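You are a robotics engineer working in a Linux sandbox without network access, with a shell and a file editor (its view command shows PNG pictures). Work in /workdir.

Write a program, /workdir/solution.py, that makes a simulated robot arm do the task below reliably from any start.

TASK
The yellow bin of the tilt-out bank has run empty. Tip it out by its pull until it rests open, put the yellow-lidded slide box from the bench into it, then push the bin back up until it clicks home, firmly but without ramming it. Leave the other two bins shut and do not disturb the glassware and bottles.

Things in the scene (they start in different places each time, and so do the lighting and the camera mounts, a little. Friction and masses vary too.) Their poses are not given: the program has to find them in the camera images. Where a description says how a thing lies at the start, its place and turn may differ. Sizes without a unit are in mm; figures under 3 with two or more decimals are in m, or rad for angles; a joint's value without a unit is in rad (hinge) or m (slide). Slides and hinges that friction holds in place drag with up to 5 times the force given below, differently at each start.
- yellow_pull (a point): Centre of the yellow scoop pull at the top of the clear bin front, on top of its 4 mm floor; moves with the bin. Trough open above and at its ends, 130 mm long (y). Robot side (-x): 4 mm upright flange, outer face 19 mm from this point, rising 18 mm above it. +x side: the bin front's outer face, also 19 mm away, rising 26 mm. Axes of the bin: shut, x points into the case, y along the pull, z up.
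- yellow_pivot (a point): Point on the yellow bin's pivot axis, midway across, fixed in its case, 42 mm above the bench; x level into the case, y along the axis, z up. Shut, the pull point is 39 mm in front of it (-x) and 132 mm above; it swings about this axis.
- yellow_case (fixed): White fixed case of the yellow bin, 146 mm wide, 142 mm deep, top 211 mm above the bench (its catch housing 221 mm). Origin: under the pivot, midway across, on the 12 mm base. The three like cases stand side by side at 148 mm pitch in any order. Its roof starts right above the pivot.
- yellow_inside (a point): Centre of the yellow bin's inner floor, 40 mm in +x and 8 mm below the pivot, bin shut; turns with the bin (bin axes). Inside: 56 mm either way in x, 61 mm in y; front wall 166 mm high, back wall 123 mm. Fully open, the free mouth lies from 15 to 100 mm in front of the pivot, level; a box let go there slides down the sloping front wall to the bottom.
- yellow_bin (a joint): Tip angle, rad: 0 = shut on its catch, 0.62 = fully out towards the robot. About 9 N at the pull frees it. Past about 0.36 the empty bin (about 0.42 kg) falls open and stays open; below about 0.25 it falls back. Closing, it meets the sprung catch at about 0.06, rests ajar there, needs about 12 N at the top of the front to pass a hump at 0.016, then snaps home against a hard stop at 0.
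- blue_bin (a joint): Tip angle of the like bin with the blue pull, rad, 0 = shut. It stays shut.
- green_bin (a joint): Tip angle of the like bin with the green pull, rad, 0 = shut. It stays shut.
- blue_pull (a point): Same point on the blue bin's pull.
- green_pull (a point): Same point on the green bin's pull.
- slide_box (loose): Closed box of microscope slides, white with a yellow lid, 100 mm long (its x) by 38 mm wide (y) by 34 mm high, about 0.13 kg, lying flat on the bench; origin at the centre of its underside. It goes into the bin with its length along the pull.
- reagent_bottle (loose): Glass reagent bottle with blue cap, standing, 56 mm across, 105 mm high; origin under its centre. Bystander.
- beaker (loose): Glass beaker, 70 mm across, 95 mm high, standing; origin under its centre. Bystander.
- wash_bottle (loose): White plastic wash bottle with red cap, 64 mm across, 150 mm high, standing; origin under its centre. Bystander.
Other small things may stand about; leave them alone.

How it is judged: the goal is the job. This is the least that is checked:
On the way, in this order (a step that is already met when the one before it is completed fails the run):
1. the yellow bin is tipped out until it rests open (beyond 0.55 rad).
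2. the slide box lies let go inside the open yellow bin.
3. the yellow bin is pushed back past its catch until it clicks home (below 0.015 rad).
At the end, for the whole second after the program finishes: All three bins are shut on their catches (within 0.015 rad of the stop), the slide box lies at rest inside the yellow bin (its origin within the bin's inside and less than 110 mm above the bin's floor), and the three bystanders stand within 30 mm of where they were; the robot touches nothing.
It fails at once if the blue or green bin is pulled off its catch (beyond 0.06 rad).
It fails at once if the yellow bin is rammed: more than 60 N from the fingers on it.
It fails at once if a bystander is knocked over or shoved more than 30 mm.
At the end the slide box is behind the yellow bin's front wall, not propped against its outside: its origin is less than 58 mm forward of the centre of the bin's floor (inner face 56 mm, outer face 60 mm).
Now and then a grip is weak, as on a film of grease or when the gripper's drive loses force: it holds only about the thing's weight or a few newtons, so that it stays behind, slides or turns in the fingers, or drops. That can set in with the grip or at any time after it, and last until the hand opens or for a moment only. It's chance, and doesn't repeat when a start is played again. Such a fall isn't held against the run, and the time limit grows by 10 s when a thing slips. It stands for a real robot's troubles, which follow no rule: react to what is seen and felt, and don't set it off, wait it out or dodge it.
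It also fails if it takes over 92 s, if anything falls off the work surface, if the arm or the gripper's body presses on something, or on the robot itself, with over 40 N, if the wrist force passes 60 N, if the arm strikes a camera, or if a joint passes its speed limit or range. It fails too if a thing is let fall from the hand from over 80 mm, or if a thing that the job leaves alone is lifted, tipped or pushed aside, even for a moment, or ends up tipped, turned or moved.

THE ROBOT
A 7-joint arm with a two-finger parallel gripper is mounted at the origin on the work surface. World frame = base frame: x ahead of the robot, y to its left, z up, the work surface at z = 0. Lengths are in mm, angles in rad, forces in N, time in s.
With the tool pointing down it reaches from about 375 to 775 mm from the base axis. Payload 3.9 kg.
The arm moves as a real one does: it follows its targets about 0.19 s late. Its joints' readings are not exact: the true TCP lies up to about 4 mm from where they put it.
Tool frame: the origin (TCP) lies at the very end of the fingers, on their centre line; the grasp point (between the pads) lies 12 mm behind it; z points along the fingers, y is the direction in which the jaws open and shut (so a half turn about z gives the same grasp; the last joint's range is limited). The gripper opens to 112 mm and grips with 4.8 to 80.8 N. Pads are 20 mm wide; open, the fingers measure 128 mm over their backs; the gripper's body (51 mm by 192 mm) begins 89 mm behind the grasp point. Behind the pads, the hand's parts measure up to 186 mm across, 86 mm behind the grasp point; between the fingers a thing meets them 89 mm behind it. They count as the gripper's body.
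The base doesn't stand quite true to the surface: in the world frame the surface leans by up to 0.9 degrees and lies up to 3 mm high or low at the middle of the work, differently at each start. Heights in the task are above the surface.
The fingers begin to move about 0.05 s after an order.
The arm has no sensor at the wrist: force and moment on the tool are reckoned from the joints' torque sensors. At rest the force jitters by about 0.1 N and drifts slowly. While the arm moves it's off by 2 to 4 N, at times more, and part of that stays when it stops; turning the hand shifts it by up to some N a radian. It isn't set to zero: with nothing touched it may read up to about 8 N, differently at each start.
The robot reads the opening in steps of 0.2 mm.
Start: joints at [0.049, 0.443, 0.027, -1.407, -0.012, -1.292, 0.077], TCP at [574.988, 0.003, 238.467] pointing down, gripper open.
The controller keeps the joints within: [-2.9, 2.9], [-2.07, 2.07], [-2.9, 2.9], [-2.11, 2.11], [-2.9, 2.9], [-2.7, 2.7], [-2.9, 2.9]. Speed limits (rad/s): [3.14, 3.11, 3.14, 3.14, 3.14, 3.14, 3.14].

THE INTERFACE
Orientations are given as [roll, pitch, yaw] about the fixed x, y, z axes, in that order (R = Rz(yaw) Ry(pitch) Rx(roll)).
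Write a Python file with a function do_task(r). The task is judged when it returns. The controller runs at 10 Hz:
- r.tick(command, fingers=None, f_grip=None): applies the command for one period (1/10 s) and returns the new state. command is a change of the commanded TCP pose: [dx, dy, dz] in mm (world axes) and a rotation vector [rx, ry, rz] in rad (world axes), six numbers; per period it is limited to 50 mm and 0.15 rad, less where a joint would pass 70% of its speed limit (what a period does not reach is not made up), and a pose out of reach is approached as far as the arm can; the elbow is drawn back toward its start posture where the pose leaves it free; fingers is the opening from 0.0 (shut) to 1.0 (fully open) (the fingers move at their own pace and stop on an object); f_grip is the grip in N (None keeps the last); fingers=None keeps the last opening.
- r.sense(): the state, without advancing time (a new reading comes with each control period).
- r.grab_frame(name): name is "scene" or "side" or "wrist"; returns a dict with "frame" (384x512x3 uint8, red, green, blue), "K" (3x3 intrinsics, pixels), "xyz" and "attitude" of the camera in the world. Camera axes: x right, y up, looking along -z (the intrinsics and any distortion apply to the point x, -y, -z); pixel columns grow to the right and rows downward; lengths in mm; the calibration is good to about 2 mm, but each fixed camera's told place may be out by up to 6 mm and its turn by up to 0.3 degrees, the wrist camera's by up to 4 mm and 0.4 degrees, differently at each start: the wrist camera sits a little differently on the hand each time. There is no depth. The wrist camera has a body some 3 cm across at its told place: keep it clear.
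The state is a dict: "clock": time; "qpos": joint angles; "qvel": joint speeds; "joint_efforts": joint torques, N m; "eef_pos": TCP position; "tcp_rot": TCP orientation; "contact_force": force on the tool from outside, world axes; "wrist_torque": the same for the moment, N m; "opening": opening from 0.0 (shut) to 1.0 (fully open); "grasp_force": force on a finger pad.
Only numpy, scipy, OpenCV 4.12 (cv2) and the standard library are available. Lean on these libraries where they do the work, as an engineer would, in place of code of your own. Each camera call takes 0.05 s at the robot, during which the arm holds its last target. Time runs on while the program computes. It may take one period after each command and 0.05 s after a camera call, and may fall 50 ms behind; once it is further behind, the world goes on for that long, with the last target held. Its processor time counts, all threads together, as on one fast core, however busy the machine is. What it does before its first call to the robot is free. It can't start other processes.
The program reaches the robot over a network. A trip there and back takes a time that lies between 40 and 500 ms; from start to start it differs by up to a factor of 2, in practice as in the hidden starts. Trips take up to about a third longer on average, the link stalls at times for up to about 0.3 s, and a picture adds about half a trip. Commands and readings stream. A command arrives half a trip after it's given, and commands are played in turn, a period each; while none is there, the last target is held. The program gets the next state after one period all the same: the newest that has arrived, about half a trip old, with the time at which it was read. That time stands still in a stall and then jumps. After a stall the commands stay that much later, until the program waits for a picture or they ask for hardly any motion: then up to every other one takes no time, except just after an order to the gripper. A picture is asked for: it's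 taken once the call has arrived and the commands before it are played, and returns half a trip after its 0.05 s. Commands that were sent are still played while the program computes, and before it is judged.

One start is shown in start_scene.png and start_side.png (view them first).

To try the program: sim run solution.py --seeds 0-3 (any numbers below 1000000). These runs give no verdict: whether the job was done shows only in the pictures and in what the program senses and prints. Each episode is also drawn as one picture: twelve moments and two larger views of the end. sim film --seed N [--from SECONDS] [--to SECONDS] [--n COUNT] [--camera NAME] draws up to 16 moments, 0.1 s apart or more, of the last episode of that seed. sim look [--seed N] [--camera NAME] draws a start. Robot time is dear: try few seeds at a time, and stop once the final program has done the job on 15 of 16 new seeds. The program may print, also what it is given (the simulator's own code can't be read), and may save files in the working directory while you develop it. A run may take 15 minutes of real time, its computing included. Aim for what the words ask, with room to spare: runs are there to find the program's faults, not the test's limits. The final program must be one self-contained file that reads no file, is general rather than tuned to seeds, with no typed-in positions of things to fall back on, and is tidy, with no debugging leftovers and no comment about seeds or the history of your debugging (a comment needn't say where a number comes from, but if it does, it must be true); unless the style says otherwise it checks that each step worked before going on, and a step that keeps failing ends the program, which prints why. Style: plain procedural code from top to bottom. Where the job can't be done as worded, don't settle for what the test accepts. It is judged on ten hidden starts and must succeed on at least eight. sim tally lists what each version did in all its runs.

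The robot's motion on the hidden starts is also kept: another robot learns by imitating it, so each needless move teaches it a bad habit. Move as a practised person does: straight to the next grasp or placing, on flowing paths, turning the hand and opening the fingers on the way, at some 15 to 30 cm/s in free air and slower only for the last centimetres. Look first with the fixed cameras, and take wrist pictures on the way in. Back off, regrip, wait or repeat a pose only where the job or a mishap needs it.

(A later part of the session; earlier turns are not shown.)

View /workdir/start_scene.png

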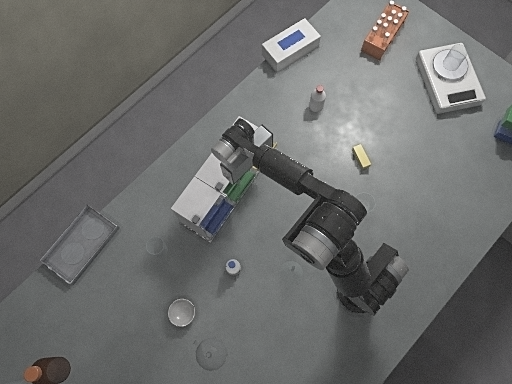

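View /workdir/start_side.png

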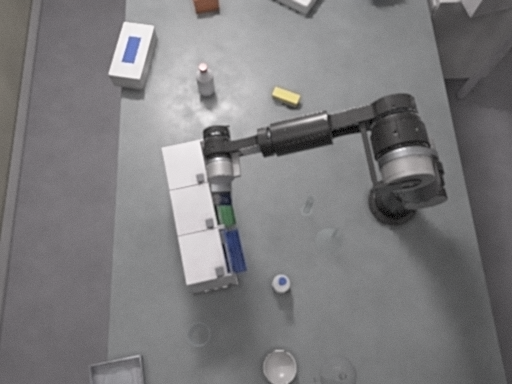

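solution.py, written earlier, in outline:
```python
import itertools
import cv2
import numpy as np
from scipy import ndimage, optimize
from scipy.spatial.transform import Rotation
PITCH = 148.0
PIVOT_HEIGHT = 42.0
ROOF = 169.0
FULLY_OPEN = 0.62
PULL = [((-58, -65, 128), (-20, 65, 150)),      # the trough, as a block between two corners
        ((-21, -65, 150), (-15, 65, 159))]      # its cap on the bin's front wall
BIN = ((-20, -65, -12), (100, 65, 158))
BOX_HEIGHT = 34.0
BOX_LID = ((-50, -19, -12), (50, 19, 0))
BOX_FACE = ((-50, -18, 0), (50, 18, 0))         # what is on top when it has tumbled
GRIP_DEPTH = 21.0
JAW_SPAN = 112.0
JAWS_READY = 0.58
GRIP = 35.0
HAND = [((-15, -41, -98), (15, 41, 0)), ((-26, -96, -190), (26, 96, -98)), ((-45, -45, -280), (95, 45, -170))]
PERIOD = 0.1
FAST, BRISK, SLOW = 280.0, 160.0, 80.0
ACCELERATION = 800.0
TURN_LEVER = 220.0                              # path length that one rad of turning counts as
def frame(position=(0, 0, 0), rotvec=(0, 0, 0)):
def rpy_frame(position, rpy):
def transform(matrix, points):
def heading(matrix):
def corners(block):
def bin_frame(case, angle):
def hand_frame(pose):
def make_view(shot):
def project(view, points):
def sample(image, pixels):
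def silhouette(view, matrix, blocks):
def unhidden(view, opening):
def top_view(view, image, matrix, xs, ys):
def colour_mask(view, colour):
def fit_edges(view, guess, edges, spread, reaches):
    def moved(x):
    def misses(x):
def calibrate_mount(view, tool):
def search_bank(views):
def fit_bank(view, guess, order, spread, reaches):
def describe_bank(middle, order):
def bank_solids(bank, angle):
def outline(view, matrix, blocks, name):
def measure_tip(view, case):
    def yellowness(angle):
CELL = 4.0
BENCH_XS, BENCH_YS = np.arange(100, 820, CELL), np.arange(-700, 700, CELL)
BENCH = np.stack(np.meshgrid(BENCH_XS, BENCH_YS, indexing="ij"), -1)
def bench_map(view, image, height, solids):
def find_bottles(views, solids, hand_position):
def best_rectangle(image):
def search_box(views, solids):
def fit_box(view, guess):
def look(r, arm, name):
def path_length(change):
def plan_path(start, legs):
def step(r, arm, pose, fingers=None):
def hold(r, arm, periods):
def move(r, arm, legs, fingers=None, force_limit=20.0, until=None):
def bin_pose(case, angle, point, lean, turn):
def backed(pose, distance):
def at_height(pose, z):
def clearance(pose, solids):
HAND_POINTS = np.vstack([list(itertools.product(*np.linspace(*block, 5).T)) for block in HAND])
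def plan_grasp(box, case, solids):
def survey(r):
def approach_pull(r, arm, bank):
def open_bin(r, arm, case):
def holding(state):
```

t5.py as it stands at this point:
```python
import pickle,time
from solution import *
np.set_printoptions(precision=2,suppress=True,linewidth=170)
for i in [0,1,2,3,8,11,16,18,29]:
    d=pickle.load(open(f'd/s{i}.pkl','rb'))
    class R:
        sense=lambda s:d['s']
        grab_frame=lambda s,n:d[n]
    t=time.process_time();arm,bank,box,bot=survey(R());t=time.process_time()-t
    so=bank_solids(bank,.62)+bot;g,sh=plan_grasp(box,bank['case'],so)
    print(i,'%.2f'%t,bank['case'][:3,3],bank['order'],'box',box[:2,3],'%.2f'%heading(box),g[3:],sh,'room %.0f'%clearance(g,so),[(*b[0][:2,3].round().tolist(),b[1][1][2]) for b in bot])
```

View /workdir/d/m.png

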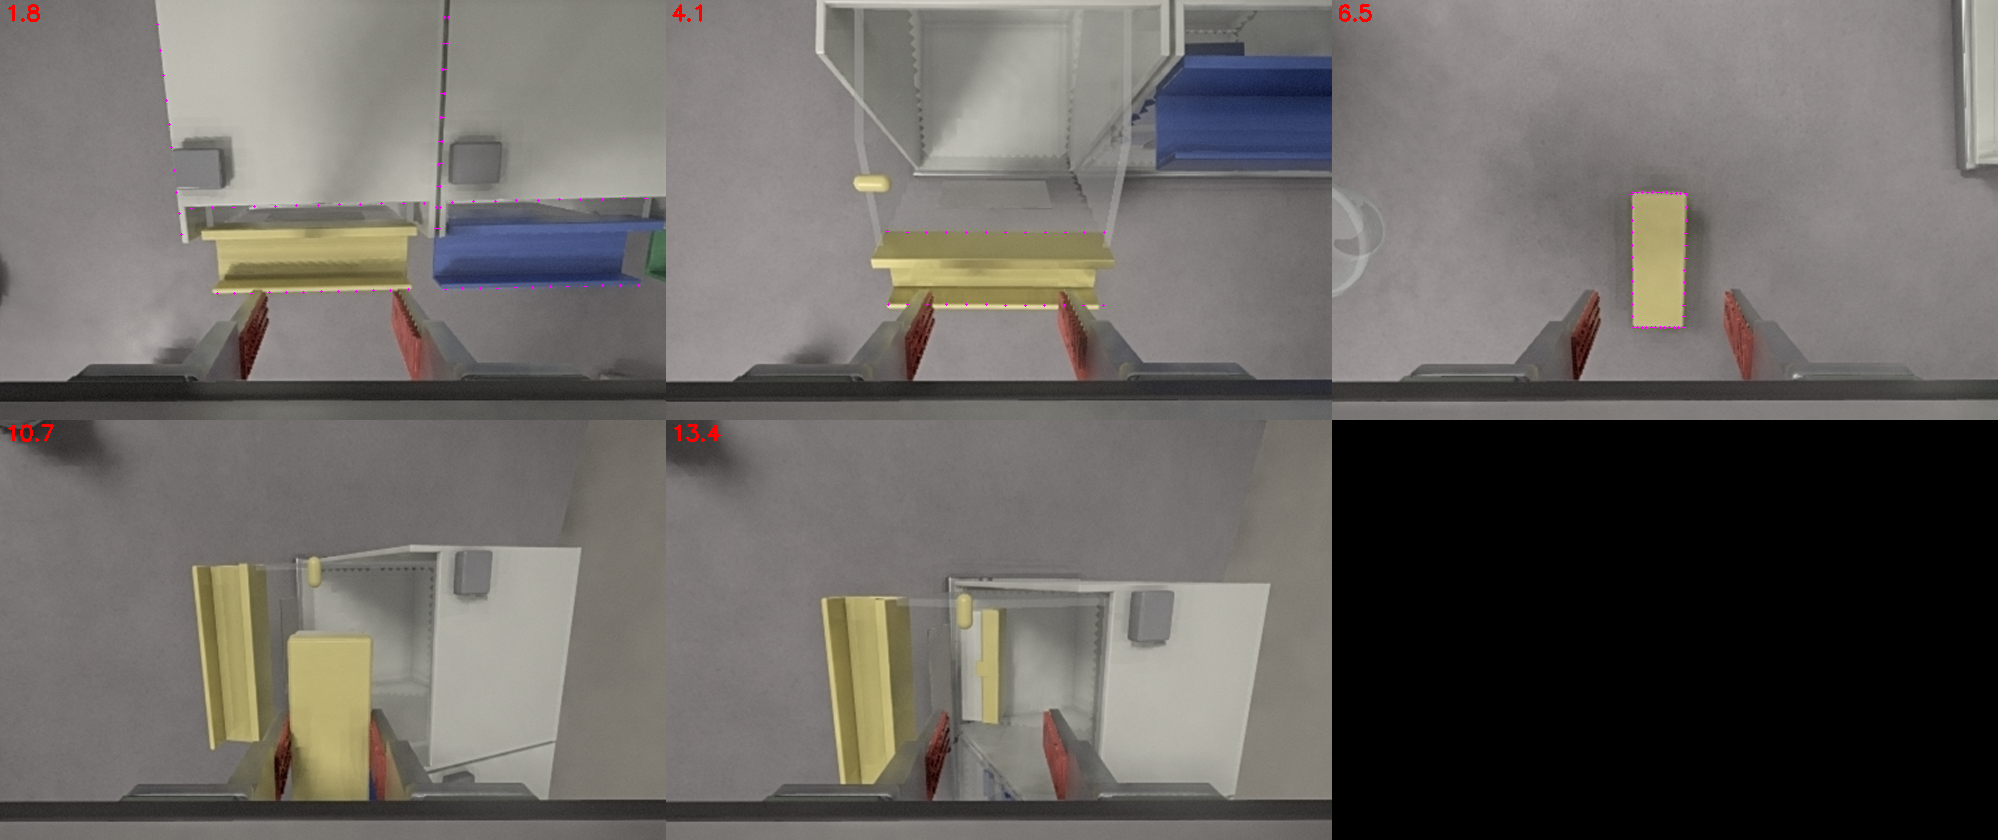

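```bash
cd /workdir; cat > k.py <<'E'
import pickle,glob
from solution import *
np.set_printoptions(precision=2,suppress=True,linewidth=170)
S=[t[3] for f in glob.glob('d/run*.pkl') for t in pickle.load(open(f,'rb'))['t'][:150]]
T=np.array([rpy_frame(s['eef_pos'],s['tcp_rot']) for s in S]);Q=np.array([s['qpos'] for s in S])
print(Q.min(0),Q.max(0))
def D(p): return np.linalg.norm(T[:,:3,3]-p[0]*T[:,:3,2]-[0,0,p[1]],axis=1)
def M(p,q): return np.sqrt(p[2]**2+p[3]**2*np.cos(q+p[4]))
r=optimize.least_squares(lambda p:D(p)-M(p,Q[:,3]),[300,300,550,550,0],x_scale='jac');p=r.x;print(p,r.fun.std(),M(p,np.array([-2.11,-2.07,-2.0,-1.9,-.5])))
for z in (13,110,200): print(z,np.sqrt(M(p,-2.11)**2-(z+p[0]-p[1])**2))
E
python3 k.py
for s in $(seq 100 199); do p=$(sim look --seed $s --camera scene | cut -d' ' -f2); mv $p d/c$s.png; done
cat > t6.py <<'E'
import pickle
from solution import *
np.set_printoptions(precision=2,suppress=True,linewidth=170)
D=[pickle.load(open(f'd/s{i}.pkl','rb'))['scene'] for i in [0,1,2,3,8,11,16,18,29]]
c=dict(K=D[0]['K'],xyz=np.mean([d['xyz'] for d in D],0),attitude=np.mean([d['attitude'] for d in D],0))
im=np.full((700,1400,3),255,np.uint8);O=[]
for i in range(100,200):
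    v=make_view(dict(c,frame=cv2.imread(f'd/c{i}.png')[:,:,::-1]));v['clear']=unhidden(v,1)
    b=describe_bank(*search_bank([v]));box=search_box([v],bank_solids(b,0))
    if box is None: print(i,'none');continue
    O.append((i,b,box));rel=np.linalg.inv(b['case'])@box
    P=transform(rel,[(-50,-19,0),(50,-19,0),(50,19,0),(-50,19,0)]);cv2.polylines(im,[np.int32(np.c_[700-P[:,1],150-P[:,0]])],1,(0,0,0));cv2.putText(im,str(i),(int(690-rel[1,3]),int(150-rel[0,3])),0,.35,(0,0,255))
cv2.rectangle(im,(635,150),(765,285),(0,160,200),2);cv2.imwrite('d/m.png',im);pickle.dump(O,open('d/layouts.pkl','wb'))
print(np.sort([np.linalg.norm(o[1]['case'][:2,3]) for o in O]).round()[[0,1,2,5,10,20,50,-2,-1]],np.sort([np.linalg.norm(o[2][:2,3]) for o in O]).round()[[0,1,2,-2,-1]])
E
python3 t6.py
```

View /workdir/d/m.png

```text
[-0.49  0.17 -0.1  -1.94 -0.1  -1.32 -2.11] [ 0.35  0.64  0.11 -1.34  0.08 -0.41  0.1 ]
[376.77 293.59 670.25 632.17  -0.2 ] 2.5749996040475045 [426.   439.95 464.4  499.2  869.58]
13 415.0024100613743
110 379.68275373831295
200 318.2554208255825
147 none
167 none
171 none
[501. 512. 530. 552. 576. 597. 634. 707. 708.] [388. 408. 414. 642. 662.]
```

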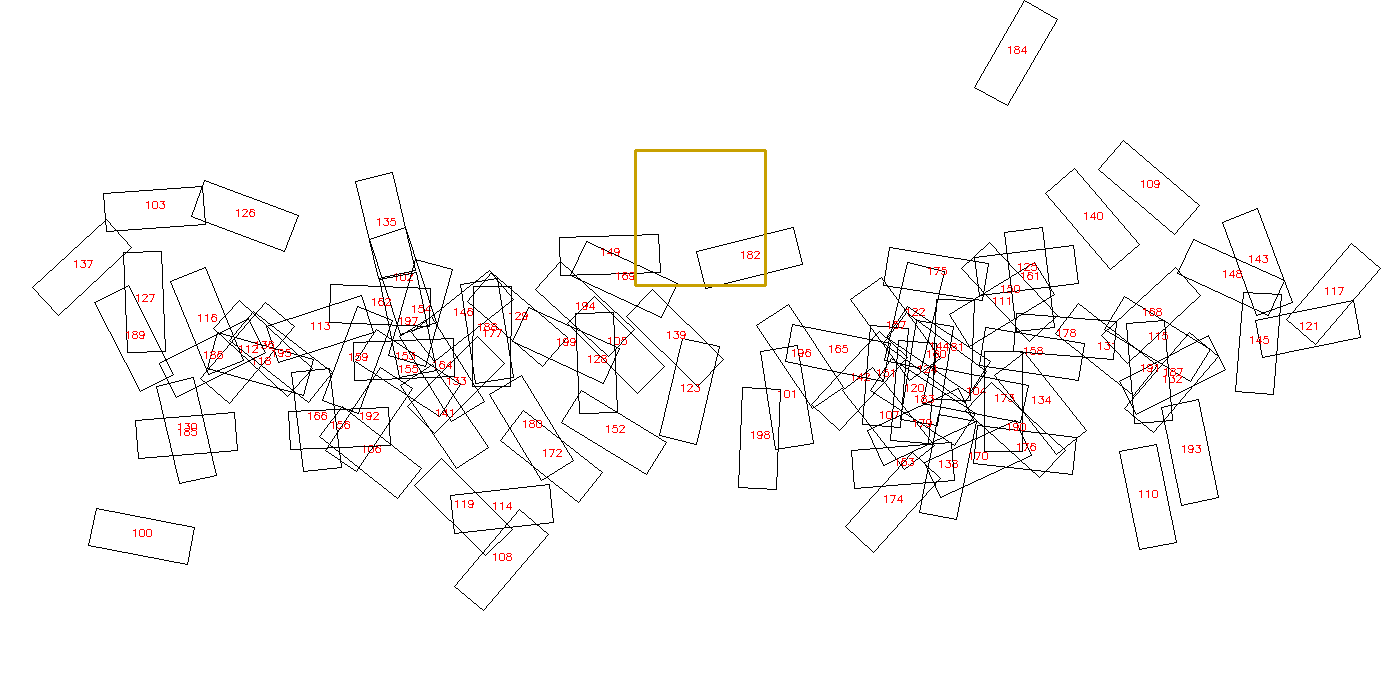

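```bash
cd /workdir; cat > k.py <<'E'
import pickle,glob
from solution import *
np.set_printoptions(precision=2,suppress=True,linewidth=170)
S=[t[3] for f in glob.glob('d/run*.pkl') for t in pickle.load(open(f,'rb'))['t'][:150]]
T=np.array([rpy_frame(s['eef_pos'],s['tcp_rot']) for s in S]);Q=np.array([s['qpos'] for s in S])
def Rs(sg):
    R=Rotation.identity(len(Q));o=[]
    for i,s in enumerate([1,1,sg[0],-1,sg[1],-1,sg[2]]): R=R*Rotation.from_euler('zy'[i%2],s*Q[:,i]);o.append(R)
    return o
best=min(itertools.product((1,-1),repeat=3),key=lambda sg:(Rs(sg)[-1].inv()*Rotation.from_matrix(T[:,:3,:3])).as_matrix().std(0).sum());R=[r.as_matrix() for r in Rs(best)]
A=np.stack([R[0][:,:,2],R[2][:,:,2],R[2][:,:,0],R[3][:,:,2],R[3][:,:,0],R[5][:,:,2],R[2][:,:,1],R[5][:,:,0]],-1).reshape(-1,8)
p=np.linalg.lstsq(A,T[:,:3,3].ravel(),rcond=None)[0];print(best,p,(A@p-T[:,:3,3].ravel()).std())
for q in (2.11,2.07,2.03,2.0):
    d=np.linalg.norm(np.array([p[2],p[6],p[1]])+Rotation.from_euler('y',q).apply([p[4],0,p[3]]));print(q,d,[np.sqrt(d*d-(z+p[5]-p[0])**2).round() for z in (13,110,200)])
ims=[cv2.resize(cv2.imread(f'd/c{i}.png')[60:340,110:400],None,fx=1.5,fy=1.5) for i in (149,169,182,175)]
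top=np.hstack(ims);o=[]
for i in (1,3,11,16,18):
    d=pickle.load(open(f'd/s{i}.pkl','rb'));m=[]
    for n in ('scene','side'):
        v=make_view(d[n]);b=v['bright'];e=cv2.blur(abs(cv2.GaussianBlur(b,(0,0),.8)-cv2.GaussianBlur(b,(0,0),2.5)),(7,7))
        m.append(top_view(v,e/np.median(e),np.eye(4),BENCH_XS,BENCH_YS))
    o.append(cv2.resize(np.uint8(np.clip(np.min(m,0).T*70,0,255)),(348,700)))
cv2.imwrite('d/m.png',np.vstack([top,cv2.cvtColor(np.hstack(o),cv2.COLOR_GRAY2BGR)]))
E
python3 k.py
```

View /workdir/d/m.png

```text
(1, 1, 1) [298.64 492.57 -11.83 395.9   21.97 379.94 -38.68  -0.74] 1.9313228502053208
2.11 418.1872791470118 [np.float64(407.0), np.float64(372.0), np.float64(309.0)]
2.07 433.34863141405293 [np.float64(423.0), np.float64(389.0), np.float64(330.0)]
2.03 448.37856343791174 [np.float64(438.0), np.float64(406.0), np.float64(349.0)]
2.0 459.55867433435213 [np.float64(450.0), np.float64(418.0), np.float64(363.0)]
```

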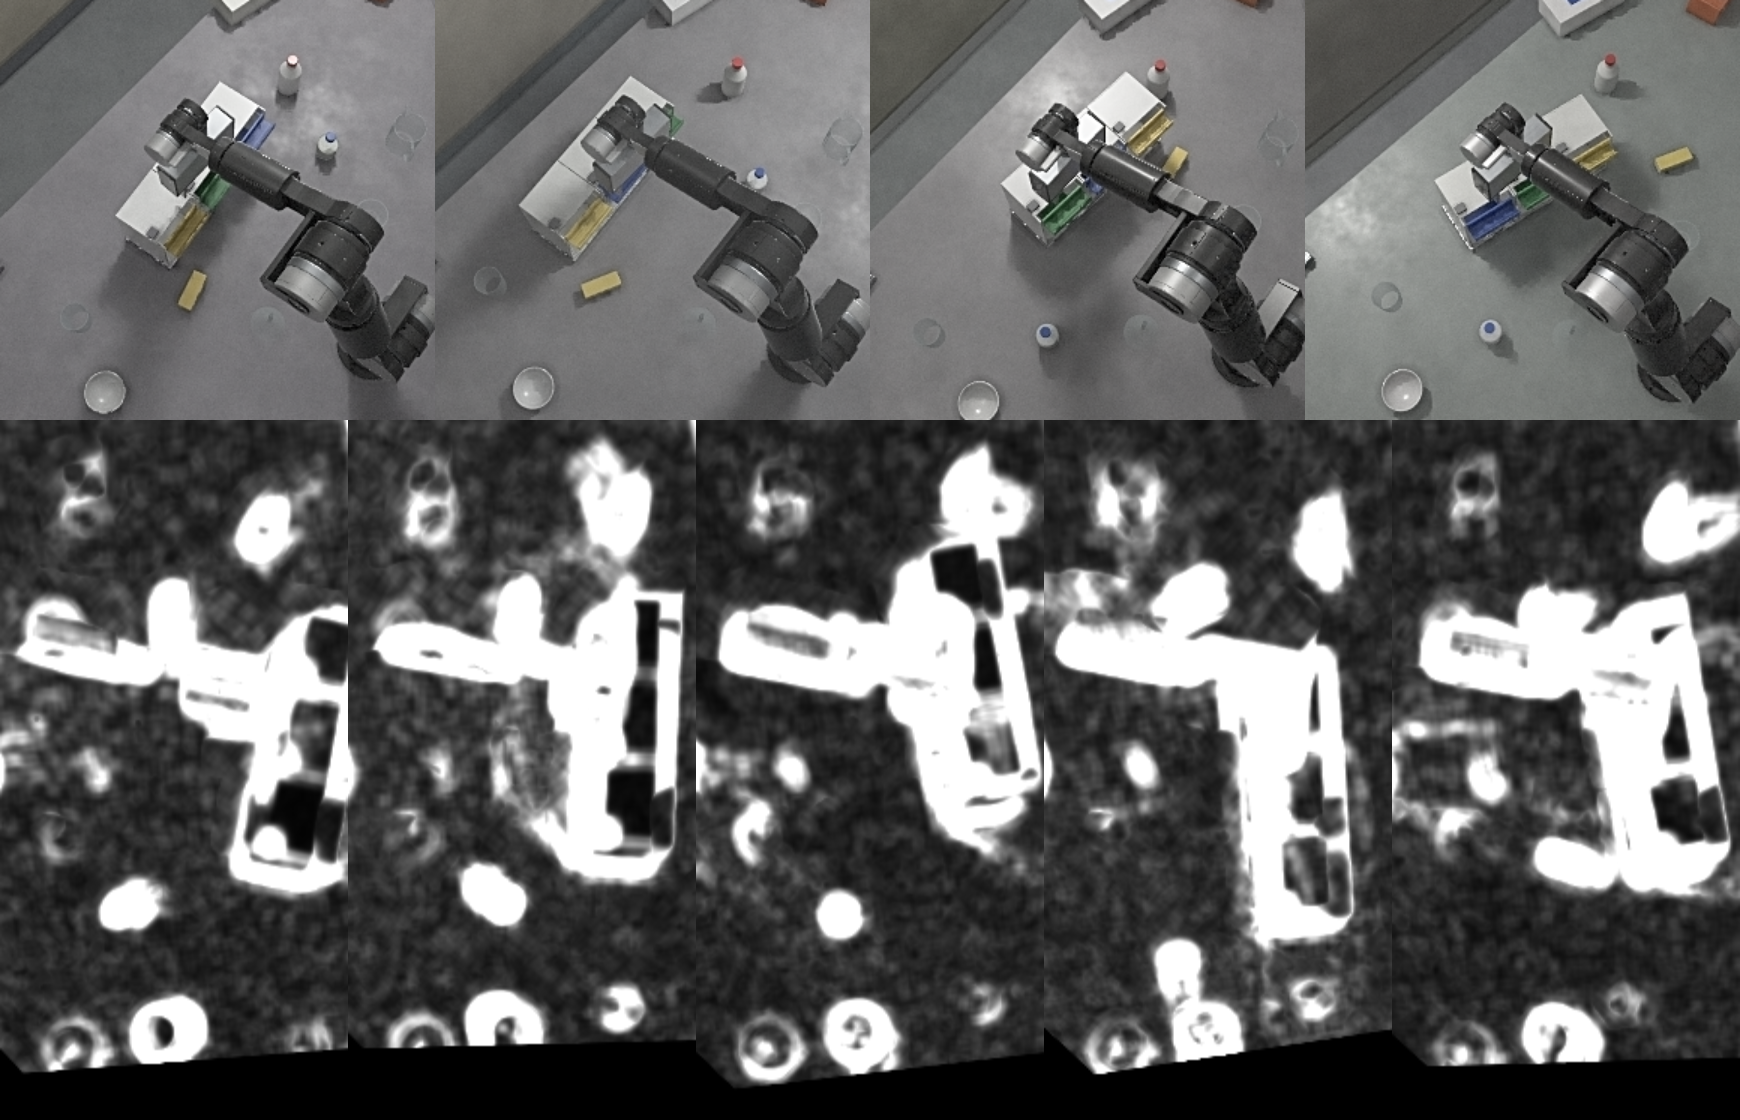

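```bash
cd /workdir; ls; sed -i '/^best=/,$d' k.py; cat >> k.py <<'E'
for sg in itertools.product((1,-1),repeat=3):
    RR=Rs(sg);R=[r.as_matrix() for r in RR];A=np.concatenate(R,2).reshape(-1,21)
    p=np.linalg.lstsq(A,T[:,:3,3].ravel(),rcond=1e-8)[0];print(sg,'%.4f'%(RR[-1].inv()*Rotation.from_matrix(T[:,:3,:3])).as_matrix().std(0).sum(),'%.2f'%(A@p-T[:,:3,3].ravel()).std(),p.round().astype(int))
print(np.c_[Q,T[:,:3,3],T[:,:3,2]][[0,29,72,118,149]])
E
python3 k.py
```

```text
d
dev.py
g.py
k.py
out.txt
part1.py
pics
probe.py
run.sh
show.py
solution.py
start_scene.png
start_side.png
t1.py
t2.py
t3.py
t4.py
t5.py
t6.py
v.py
wrap.py
(1, 1, 1) 0.0000 0.00 [  0  38 277   0  38 233   0 -34 233   0 -34 193   0 -23 193   0 -23 176   0   0 176]
(1, 1, -1) 2.5363 0.00 [  0  38 277   0  38 233   0 -34 233   0 -34 193   0 -23 193   0 -23 176   0   0 176]
(1, -1, 1) 0.3113 2.74 [   1   39  269   43   39  233  -41  -83  233  413  -83  192 -416   24  192    5   24  173   -4   -3  173]
(1, -1, -1) 2.6725 2.73 [   3   38  281   44   38  231  -33  -93  231  425  -93  192 -423   35  192    5   35  174    4   -3  174]
(-1, 1, 1) 0.3535 1.90 [   -1   -69   272  1069   -69   235 -1069    76   235    15    76   193   -16   -26   193     0   -26   176     0     1   176]
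(-1, 1, -1) 2.6787 1.86 [    0   -68   275  1069   -68   237 -1069    75   237    21    75   194   -17   -26   194     4   -26   177     0     2   177]
(-1, -1, 1) 0.4270 3.91 [    2   -70   262  1017   -70   234 -1010    21   234   397    21   190  -402    31   190     8    31   171    -4    -2   171]
(-1, -1, -1) 2.6305 3.93 [    5   -69   276  1018   -69   235 -1002     8   235   417     8   191  -411    42   191    13    42   172     4    -1   172]
[[   0.05    0.44    0.03   -1.41   -0.01   -1.29    0.08  575.01    0.07  238.15   -0.      0.     -1.  ]
 [   0.33    0.27   -0.05   -1.94   -0.01   -0.66    0.08  513.46  108.66  155.89    0.26    0.06   -0.96]
 [  -0.49    0.55   -0.03   -1.71    0.03   -0.89   -2.09  449.   -295.8    79.     -0.      0.01   -1.  ]
 [   0.32    0.26   -0.03   -1.86   -0.04   -0.63   -1.47  573.31  121.78  206.21    0.38    0.08   -0.92]
 [   0.3     0.43   -0.03   -1.77    0.01   -0.94   -1.51  496.56  104.88  122.11    0.     -0.     -1.  ]]
```

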